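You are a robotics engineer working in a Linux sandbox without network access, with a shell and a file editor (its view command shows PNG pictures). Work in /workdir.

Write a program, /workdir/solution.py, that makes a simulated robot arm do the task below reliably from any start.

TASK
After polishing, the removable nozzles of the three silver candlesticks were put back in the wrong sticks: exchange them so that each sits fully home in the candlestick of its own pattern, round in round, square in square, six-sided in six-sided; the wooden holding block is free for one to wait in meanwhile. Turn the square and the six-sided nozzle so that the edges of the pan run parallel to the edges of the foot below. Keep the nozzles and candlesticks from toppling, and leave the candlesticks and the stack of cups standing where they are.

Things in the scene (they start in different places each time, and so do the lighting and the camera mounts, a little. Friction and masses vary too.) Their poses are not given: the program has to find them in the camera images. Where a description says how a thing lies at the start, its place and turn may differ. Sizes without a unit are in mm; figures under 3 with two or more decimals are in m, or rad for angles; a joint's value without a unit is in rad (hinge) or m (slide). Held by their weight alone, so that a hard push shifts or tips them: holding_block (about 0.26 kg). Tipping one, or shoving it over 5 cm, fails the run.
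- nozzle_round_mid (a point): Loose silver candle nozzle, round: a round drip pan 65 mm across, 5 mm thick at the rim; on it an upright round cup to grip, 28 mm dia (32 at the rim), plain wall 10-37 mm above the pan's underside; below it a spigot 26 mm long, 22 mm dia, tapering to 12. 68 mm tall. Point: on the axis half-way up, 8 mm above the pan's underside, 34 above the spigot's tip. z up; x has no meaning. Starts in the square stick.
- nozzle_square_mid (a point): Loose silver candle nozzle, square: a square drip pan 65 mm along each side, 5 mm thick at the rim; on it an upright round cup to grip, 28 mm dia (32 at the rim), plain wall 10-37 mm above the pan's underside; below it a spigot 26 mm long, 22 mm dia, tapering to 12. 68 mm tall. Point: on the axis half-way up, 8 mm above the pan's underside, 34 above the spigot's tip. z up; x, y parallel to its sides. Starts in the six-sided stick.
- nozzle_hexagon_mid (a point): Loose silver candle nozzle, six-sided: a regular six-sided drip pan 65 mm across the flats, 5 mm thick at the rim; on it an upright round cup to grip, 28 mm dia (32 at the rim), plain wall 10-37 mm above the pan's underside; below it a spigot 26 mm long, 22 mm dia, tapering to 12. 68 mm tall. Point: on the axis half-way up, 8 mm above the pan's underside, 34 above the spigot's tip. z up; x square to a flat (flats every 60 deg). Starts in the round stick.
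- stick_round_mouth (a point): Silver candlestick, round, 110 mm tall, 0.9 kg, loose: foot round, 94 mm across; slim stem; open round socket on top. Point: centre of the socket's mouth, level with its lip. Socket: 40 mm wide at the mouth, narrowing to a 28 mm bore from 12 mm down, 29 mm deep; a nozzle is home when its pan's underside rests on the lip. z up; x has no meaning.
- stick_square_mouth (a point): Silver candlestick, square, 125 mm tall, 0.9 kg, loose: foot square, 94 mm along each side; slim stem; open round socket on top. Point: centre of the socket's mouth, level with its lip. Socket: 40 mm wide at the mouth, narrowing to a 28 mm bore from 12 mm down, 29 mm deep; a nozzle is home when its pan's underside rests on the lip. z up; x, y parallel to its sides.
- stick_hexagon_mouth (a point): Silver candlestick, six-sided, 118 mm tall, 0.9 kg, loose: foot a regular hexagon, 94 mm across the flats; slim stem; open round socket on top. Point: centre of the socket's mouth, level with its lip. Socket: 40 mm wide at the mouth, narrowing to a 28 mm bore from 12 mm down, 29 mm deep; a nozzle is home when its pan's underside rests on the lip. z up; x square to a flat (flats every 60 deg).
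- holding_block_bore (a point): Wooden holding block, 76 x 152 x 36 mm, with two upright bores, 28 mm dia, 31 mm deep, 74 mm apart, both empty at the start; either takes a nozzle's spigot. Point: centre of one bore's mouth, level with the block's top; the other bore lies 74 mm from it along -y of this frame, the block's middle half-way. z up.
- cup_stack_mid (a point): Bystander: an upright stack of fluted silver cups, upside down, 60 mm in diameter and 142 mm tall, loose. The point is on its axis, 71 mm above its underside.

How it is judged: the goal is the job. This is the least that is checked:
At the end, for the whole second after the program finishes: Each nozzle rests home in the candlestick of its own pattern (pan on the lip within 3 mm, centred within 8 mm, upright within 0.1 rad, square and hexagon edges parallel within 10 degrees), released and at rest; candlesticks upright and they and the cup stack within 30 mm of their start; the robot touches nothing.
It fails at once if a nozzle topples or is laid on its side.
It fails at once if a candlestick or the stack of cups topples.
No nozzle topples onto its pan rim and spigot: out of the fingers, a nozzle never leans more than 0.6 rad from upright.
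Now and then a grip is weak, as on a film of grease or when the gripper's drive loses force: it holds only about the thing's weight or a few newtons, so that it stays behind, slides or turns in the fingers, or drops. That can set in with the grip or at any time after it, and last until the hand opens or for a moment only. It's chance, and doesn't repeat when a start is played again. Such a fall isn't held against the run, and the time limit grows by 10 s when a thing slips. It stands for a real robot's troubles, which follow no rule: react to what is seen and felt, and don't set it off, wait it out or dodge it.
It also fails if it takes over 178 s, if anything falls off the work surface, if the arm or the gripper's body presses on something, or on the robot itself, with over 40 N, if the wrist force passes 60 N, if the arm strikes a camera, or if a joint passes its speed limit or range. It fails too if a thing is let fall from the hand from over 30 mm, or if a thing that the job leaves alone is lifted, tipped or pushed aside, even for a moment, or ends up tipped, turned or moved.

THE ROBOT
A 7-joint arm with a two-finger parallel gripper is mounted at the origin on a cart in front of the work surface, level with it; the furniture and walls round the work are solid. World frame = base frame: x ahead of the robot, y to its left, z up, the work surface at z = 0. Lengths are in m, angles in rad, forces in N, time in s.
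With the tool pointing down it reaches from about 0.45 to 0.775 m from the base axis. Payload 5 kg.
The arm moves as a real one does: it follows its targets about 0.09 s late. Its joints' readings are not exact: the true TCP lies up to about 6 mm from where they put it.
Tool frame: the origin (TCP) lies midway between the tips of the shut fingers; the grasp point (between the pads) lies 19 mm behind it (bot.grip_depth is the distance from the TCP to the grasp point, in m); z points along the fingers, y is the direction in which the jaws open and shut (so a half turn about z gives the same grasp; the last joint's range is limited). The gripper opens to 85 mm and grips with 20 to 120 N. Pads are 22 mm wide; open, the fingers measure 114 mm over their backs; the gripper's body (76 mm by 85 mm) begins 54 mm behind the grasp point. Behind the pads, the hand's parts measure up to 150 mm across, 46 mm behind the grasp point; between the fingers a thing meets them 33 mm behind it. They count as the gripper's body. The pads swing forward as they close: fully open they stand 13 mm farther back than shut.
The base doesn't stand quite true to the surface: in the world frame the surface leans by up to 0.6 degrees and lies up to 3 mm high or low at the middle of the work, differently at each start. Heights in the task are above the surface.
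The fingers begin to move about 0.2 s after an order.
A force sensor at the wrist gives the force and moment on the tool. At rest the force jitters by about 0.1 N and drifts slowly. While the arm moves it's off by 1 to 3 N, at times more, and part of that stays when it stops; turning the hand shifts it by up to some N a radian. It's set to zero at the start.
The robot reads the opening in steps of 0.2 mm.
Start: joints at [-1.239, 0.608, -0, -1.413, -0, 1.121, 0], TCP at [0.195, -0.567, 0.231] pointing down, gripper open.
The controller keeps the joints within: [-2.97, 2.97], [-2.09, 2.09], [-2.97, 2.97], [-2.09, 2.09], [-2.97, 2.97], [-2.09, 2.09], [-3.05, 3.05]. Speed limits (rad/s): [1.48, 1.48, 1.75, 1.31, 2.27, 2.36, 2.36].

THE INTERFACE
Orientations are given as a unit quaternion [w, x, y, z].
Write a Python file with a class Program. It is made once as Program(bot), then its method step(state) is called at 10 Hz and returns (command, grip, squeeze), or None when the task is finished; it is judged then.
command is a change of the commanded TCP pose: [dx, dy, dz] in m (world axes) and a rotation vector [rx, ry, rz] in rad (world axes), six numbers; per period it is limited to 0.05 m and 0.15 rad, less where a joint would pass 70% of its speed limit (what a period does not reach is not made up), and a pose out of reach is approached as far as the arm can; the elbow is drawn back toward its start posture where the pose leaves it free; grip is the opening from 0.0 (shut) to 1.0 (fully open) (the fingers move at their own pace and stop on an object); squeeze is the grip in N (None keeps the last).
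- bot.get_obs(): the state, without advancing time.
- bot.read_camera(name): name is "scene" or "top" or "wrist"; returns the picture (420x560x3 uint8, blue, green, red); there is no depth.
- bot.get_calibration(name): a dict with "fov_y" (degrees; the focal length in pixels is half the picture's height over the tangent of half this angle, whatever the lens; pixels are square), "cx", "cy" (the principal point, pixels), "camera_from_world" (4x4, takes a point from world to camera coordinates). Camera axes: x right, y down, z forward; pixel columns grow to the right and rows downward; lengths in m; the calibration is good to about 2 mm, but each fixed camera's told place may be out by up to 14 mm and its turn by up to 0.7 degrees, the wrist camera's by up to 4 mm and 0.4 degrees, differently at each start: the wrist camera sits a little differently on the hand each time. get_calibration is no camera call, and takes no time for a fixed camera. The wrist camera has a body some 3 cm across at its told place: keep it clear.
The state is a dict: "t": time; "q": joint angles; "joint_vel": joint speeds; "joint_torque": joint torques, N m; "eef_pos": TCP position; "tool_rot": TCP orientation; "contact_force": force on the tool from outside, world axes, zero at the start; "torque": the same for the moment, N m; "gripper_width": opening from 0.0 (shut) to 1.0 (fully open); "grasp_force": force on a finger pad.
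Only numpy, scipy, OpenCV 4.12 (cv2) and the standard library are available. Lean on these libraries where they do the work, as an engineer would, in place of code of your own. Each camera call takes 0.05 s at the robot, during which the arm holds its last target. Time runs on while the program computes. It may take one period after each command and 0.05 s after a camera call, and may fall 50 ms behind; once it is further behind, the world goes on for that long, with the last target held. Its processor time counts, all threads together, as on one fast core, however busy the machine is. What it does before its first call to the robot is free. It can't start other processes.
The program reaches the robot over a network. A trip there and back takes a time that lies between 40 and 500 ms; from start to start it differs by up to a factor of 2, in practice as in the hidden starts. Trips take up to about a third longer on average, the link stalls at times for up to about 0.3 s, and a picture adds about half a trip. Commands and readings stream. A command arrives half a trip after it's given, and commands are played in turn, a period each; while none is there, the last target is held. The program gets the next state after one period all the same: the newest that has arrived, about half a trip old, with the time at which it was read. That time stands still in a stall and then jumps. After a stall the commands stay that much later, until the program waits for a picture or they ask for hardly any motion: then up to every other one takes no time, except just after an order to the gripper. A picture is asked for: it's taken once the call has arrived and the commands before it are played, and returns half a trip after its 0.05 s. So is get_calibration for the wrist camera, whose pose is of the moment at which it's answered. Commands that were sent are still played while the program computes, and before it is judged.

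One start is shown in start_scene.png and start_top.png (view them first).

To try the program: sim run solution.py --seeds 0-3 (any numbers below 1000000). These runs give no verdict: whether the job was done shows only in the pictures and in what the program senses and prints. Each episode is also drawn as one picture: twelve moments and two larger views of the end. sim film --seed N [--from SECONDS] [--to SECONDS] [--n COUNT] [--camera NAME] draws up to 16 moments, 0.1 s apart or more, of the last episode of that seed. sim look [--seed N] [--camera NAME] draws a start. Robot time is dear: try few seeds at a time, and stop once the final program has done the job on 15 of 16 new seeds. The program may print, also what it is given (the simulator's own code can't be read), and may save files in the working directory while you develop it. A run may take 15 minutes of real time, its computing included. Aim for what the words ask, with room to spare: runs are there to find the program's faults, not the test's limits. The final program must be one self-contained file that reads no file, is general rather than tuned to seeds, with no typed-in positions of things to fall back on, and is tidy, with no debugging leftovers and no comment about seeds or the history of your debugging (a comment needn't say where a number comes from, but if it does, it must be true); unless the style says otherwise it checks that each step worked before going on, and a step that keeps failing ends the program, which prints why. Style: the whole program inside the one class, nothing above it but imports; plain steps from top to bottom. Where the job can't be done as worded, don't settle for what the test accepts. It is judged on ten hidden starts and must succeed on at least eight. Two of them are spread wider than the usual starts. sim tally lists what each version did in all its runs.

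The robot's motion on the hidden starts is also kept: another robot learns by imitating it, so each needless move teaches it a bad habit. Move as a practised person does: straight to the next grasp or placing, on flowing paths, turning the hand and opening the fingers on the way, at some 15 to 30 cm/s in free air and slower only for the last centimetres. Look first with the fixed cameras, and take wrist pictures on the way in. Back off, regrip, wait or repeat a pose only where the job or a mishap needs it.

View /workdir/start_scene.png

View /workdir/start_top.png

```bash
cd /workdir; ls -la; sim --help; sim run --help; sim look --help; sim film --help; nproc; python3 -c "import matplotlib" 
```

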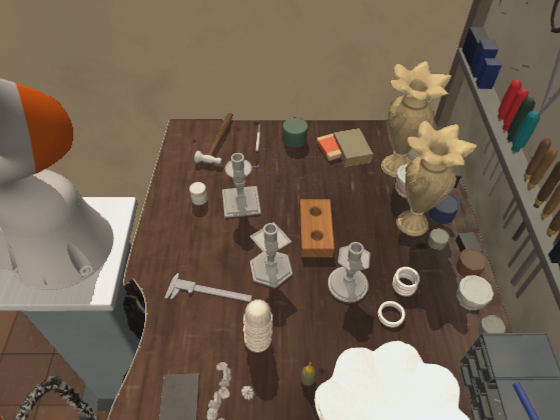

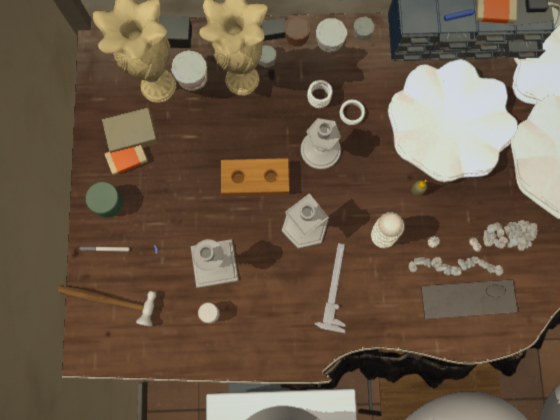

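```text
total 576
drwxr-xr-x  3 agent agent   4096 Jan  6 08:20 .
drwxr-xr-x 23 root  root    4096 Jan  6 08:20 ..
drwxr-xr-x  2 agent agent   4096 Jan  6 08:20 pics
-rw-r--r--  1 agent agent 291453 Jan  1  1970 start_scene.png
-rw-r--r--  1 agent agent 281961 Jan  1  1970 start_top.png
usage: sim [-h] {run,look,film,tally} ...

positional arguments:
  {run,look,film,tally}

options:
  -h, --help            show this help message and exit
usage: sim run [-h] [--seeds SEEDS] [--film] program

positional arguments:
  program

options:
  -h, --help     show this help message and exit
  --seeds SEEDS
  --film
usage: sim look [-h] [--seed SEED] [--camera CAMERA]

options:
  -h, --help       show this help message and exit
  --seed SEED
  --camera CAMERA
usage: sim film [-h] [--seed SEED] [--from START] [--to STOP] [--n N]
                [--camera CAMERA]

options:
  -h, --help       show this help message and exit
  --seed SEED
  --from START
  --to STOP
  --n N
  --camera CAMERA
4
Traceback (most recent call last):
  File "<string>", line 1, in <module>
    import matplotlib
ModuleNotFoundError: No module named 'matplotlib'
```

```bash
cd /workdir; for s in 0 1 2 3 4 5; do for c in top scene; do sim look --seed $s --camera $c; done; done; sim look --seed 0 --camera wrist; ls pics; python3 -c "import cv2,scipy,numpy;print(cv2.__version__,scipy.__version__,numpy.__version__)"; sim tally
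```

```text
picture: /workdir/pics/look_1.png
picture: /workdir/pics/look_2.png
picture: /workdir/pics/look_3.png
picture: /workdir/pics/look_4.png
picture: /workdir/pics/look_5.png
picture: /workdir/pics/look_6.png
picture: /workdir/pics/look_7.png
picture: /workdir/pics/look_8.png
picture: /workdir/pics/look_9.png
picture: /workdir/pics/look_10.png
picture: /workdir/pics/look_11.png
picture: /workdir/pics/look_12.png
picture: /workdir/pics/look_13.png
look_1.png
look_10.png
look_11.png
look_12.png
look_13.png
look_2.png
look_3.png
look_4.png
look_5.png
look_6.png
look_7.png
look_8.png
look_9.png
4.12.0 1.16.1 2.3.5
no runs yet
```

```bash
cd /workdir; python3 -c "
import cv2,numpy as np
im=[cv2.imread(f'pics/look_{i}.png') for i in range(1,14)]
print([i.shape for i in im])
cv2.imwrite('m1.png',np.vstack([np.hstack(im[0:6:2]),np.hstack(im[1:6:2])]))
cv2.imwrite('m2.png',np.vstack([np.hstack(im[6:12:2]),np.hstack(im[7:12:2])]))
"
```

View /workdir/m1.png

View /workdir/m2.png

View /workdir/pics/look_13.png

```text
[(420, 560, 3), (420, 560, 3), (420, 560, 3), (420, 560, 3), (420, 560, 3), (420, 560, 3), (420, 560, 3), (420, 560, 3), (420, 560, 3), (420, 560, 3), (420, 560, 3), (420, 560, 3), (420, 560, 3)]
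```

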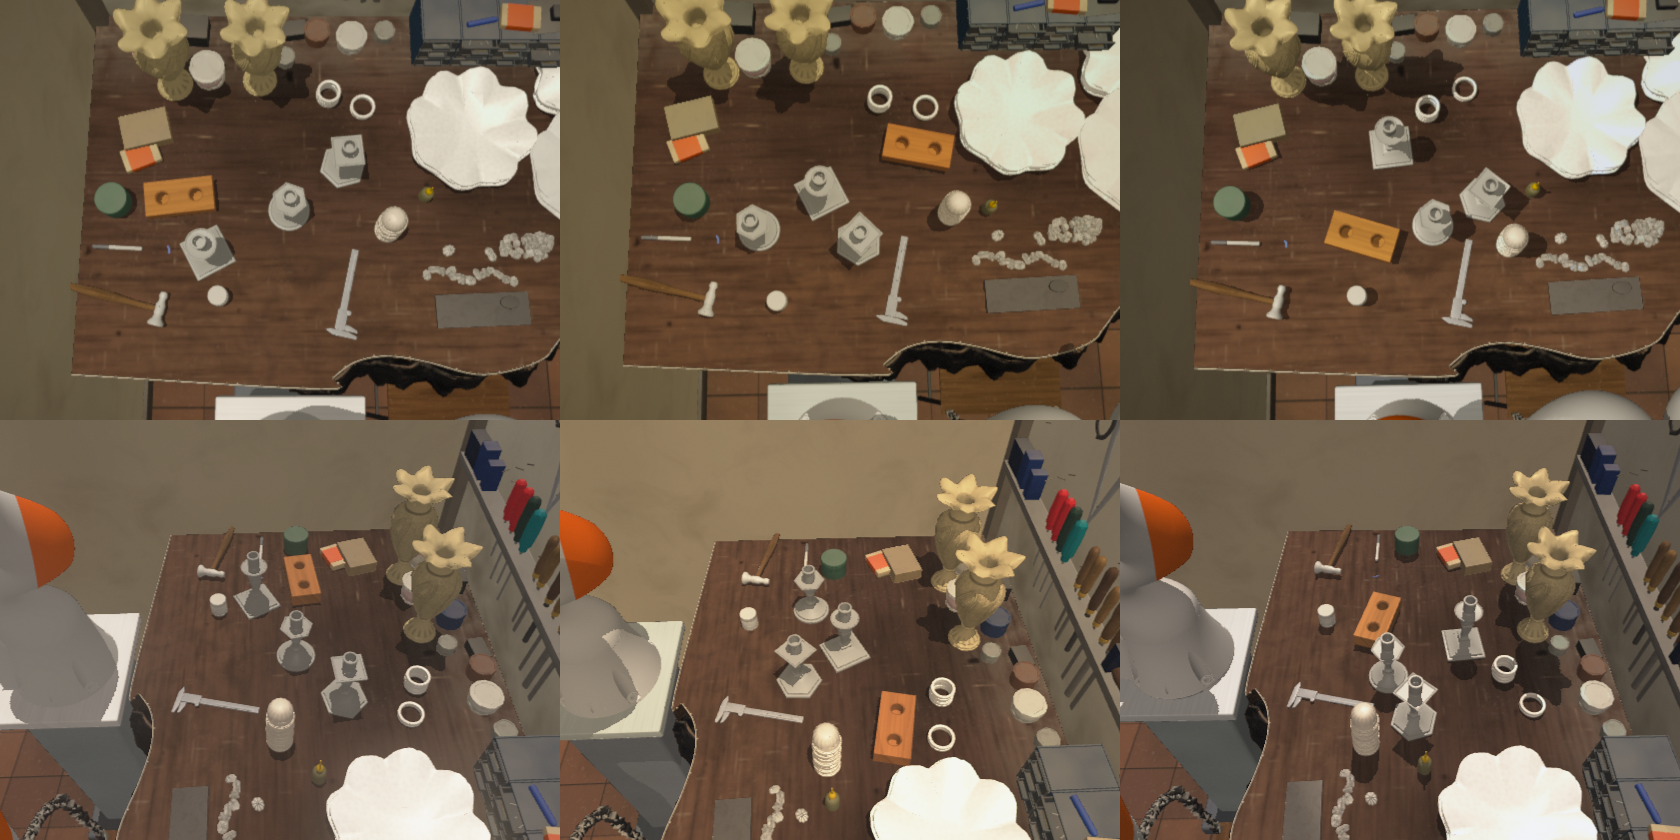

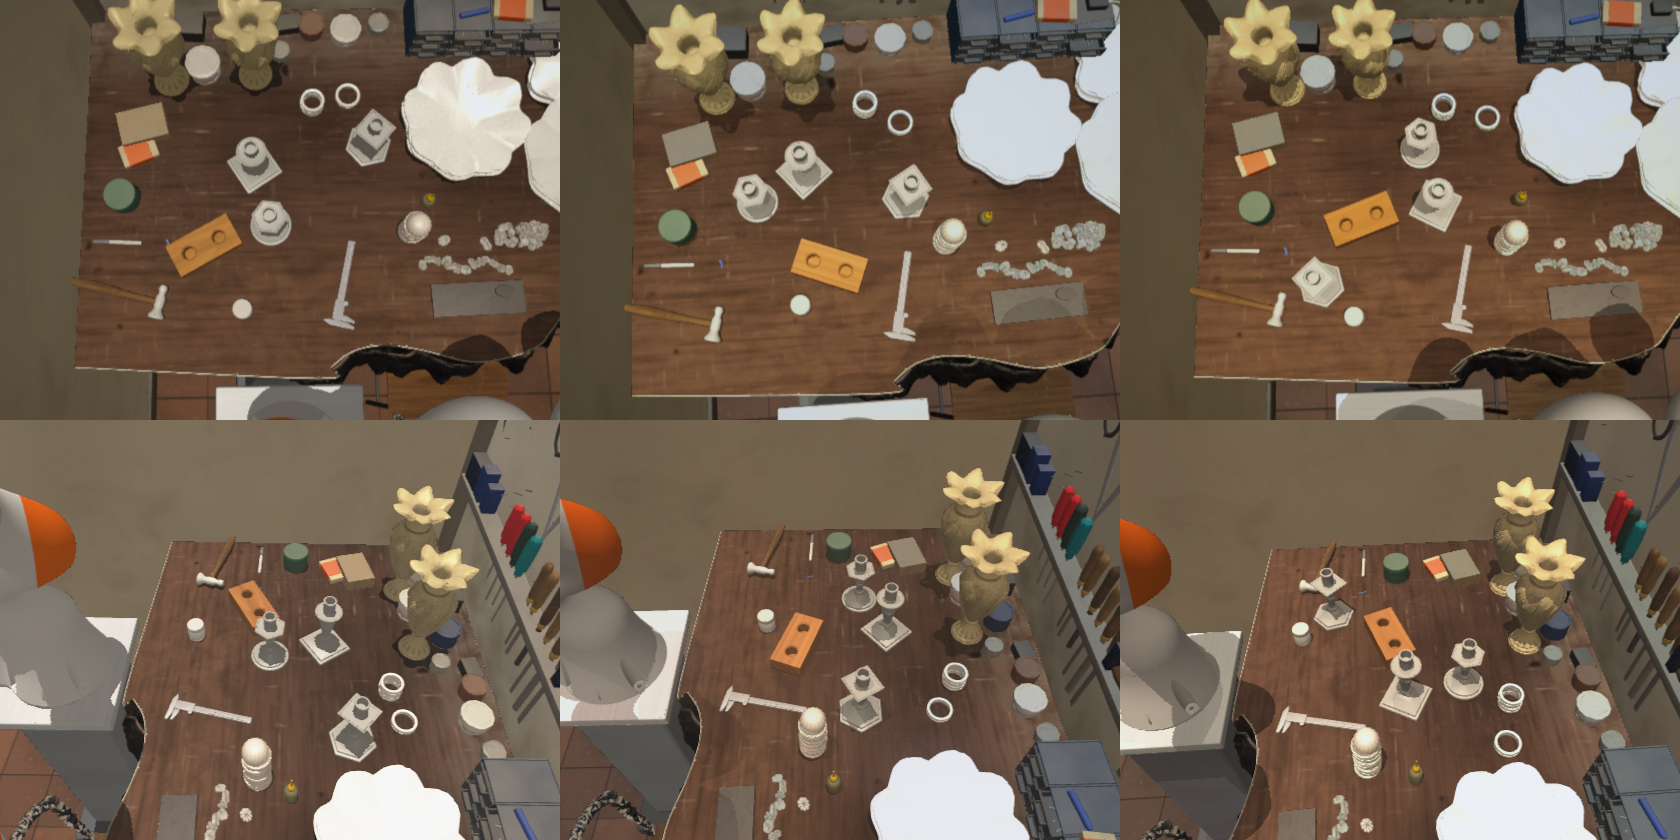

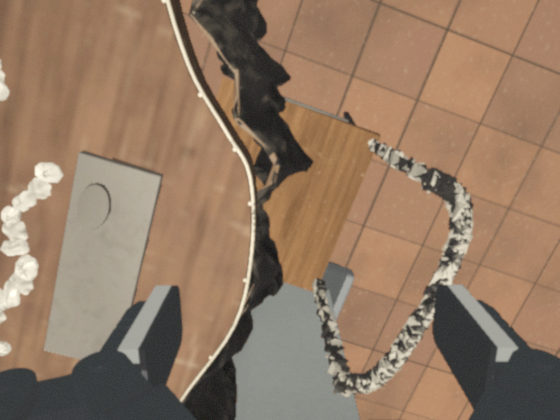

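```bash
cd /workdir; mkdir -p data; cat > probe.py <<'E'
import numpy as np, pickle, time
class Program:
    def __init__(s,bot):
        s.bot=bot; s.n=0
    def step(s,st):
        np.set_printoptions(precision=4,suppress=True)
        b=s.bot
        print(st, b.grip_depth)
        d={}
        for c in ['top','scene','wrist']:
            d[c]=(b.read_camera(c),b.get_calibration(c)); print(c,d[c][1], b.get_obs()['t']); print(np.linalg.inv(d[c][1]['camera_from_world']))
        d['st']=b.get_obs()
        pickle.dump(d,open('data/p%d.pkl'%int(time.time()*1000),'wb'))
        return None
E
sim run probe.py --seeds 0-1; ls data
```

```text
seed 0: ran (2.41 s)
  peaks (forces smoothed over 0.04 s; joint_speed as a share of its limit): {'wrist_N': 0.03, 'joint_speed': 0.0}
  printed:
    {'t': 0.0, 'q': array([-1.239 ,  0.6078,  0.    , -1.4132,  0.    ,  1.1206,  0.    ]), 'joint_vel': array([-0.0033, -0.0013, -0.0029, -0.0001,  0.0015,  0.0045,  0.0005]), 'joint_torque': array([ -0.091 , -58.3286,  -0.5401,  23.9237,  -0.6486,  -0.011 ,
             0.0063]), 'eef_pos': array([ 0.1954, -0.5673,  0.2313]), 'tool_rot': array([-0.    ,  0.8142, -0.5806, -0.    ]), 'contact_force': array([0., 0., 0.]), 'torque': array([-0.0045, -0.0029, -0.0067]), 'grasp_force': 0.0, 'gripper_width': 1.0009953161592504} 0.0187
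    top {'fov_y': 36.69693384602483, 'cx': 283.6047479665276, 'cy': 204.86818323386493, 'camera_from_world': array([[-0.0101, -0.9999, -0.0051,  0.018 ],
           [-0.9787,  0.0109, -0.205 ,  0.5627],
           [ 0.205 ,  0.003 , -0.9787,  1.3255],
           [ 0.    ,  0.    ,  0.    ,  1.    ]])} 0.225
    [[-0.0101 -0.9787  0.205   0.2791]
     [-0.9999  0.0109  0.003   0.0079]
     [-0.0051 -0.205  -0.9787  1.4128]
     [ 0.      0.      0.      1.    ]]
    scene {'fov_y': 46.7827081096869, 'cx': 279.83464948694854, 'cy': 211.68570320011702, 'camera_from_world': array([[ 0.9992, -0.0311, -0.0244, -0.5116],
           [-0.0395, -0.7691, -0.638 ,  0.0931],
           [ 0.0011,  0.6384, -0.7697,  1.1925],
           [ 0.    ,  0.    ,  0.    ,  1.    ]])} 0.5417
    [[ 0.9992 -0.0395  0.0011  0.5136]
     [-0.0311 -0.7691  0.6384 -0.7056]
     [-0.0244 -0.638  -0.7697  0.9647]
     [ 0.      0.      0.      1.    ]]
    wrist {'fov_y': 52.313590029189854, 'cx': 281.75878004537793, 'cy': 204.17271707932153, 'camera_from_world': array([[-0.9453, -0.3263,  0.0009,  0.0063],
           [-0.3125,  0.9061,  0.2853,  0.54  ],
           [-0.0939,  0.2694, -0.9584,  0.5507],
           [ 0.    ,  0.    ,  0.    ,  1.    ]])} 1.025
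    [[-0.9453 -0.3125 -0.0939  0.2264]
     [-0.3263  0.9061  0.2694 -0.6356]
     [ 0.0009  0.2853 -0.9584  0.3738]
     [ 0.      0.      0.      1.    ]]
seed 1: ran (2.78 s)
  peaks (forces smoothed over 0.04 s; joint_speed as a share of its limit): {'wrist_N': 0.03, 'joint_speed': 0.0}
  printed:
    {'t': 0.0, 'q': array([-1.239 ,  0.6078,  0.    , -1.4132,  0.    ,  1.1206, -0.    ]), 'joint_vel': array([-0.0028, -0.0006,  0.0035,  0.0018,  0.002 ,  0.0019,  0.0014]), 'joint_torque': array([  0.4744, -58.4289,  -0.2707,  23.8862,  -0.6174,   0.0004,
             0.0062]), 'eef_pos': array([ 0.1954, -0.5673,  0.2313]), 'tool_rot': array([-0.    ,  0.8142, -0.5806, -0.    ]), 'contact_force': array([0., 0., 0.]), 'torque': array([ 0.0066, -0.0152,  0.0045]), 'grasp_force': 0.0, 'gripper_width': 1.0009953161592504} 0.0187
    top {'fov_y': 36.69693384602483, 'cx': 283.6047479665276, 'cy': 204.86818323386493, 'camera_from_world': array([[-0.0187, -0.9998, -0.0013,  0.0159],
           [-0.9846,  0.0187, -0.1738,  0.5193],
           [ 0.1738, -0.002 , -0.9848,  1.3312],
           [ 0.    ,  0.    ,  0.    ,  1.    ]])} 0.3
    [[-0.0187 -0.9846  0.1738  0.2803]
     [-0.9998  0.0187 -0.002   0.0089]
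     [-0.0013 -0.1738 -0.9848  1.4012]
     [ 0.      0.      0.      1.    ]]
    scene {'fov_y': 46.7827081096869, 'cx': 279.83464948694854, 'cy': 211.68570320011702, 'camera_from_world': array([[ 0.9992, -0.0384, -0.0076, -0.5594],
           [-0.0346, -0.7749, -0.6311,  0.0991],
           [ 0.0183,  0.6309, -0.7757,  1.164 ],
           [ 0.    ,  0.    ,  0.    ,  1.    ]])} 0.7083
    [[ 0.9992 -0.0346  0.0183  0.541 ]
     [-0.0384 -0.7749  0.6309 -0.679 ]
     [-0.0076 -0.6311 -0.7757  0.9611]
     [ 0.      0.      0.      1.    ]]
    wrist {'fov_y': 52.313590029189854, 'cx': 281.75878004537793, 'cy': 204.17271707932153, 'camera_from_world': array([[-0.9453, -0.3263,  0.0009,  0.0063],
           [-0.3125,  0.9061,  0.2853,  0.54  ],
           [-0.0939,  0.2694, -0.9584,  0.5507],
           [ 0.    ,  0.    ,  0.    ,  1.    ]])} 1.3583
    [[-0.9453 -0.3125 -0.0939  0.2264]
     [-0.3263  0.9061  0.2694 -0.6356]
     [ 0.0009  0.2853 -0.9584  0.3738]
     [ 0.      0.      0.      1.    ]]
2 run
p1799223791049.pkl
p1799223791293.pkl
```

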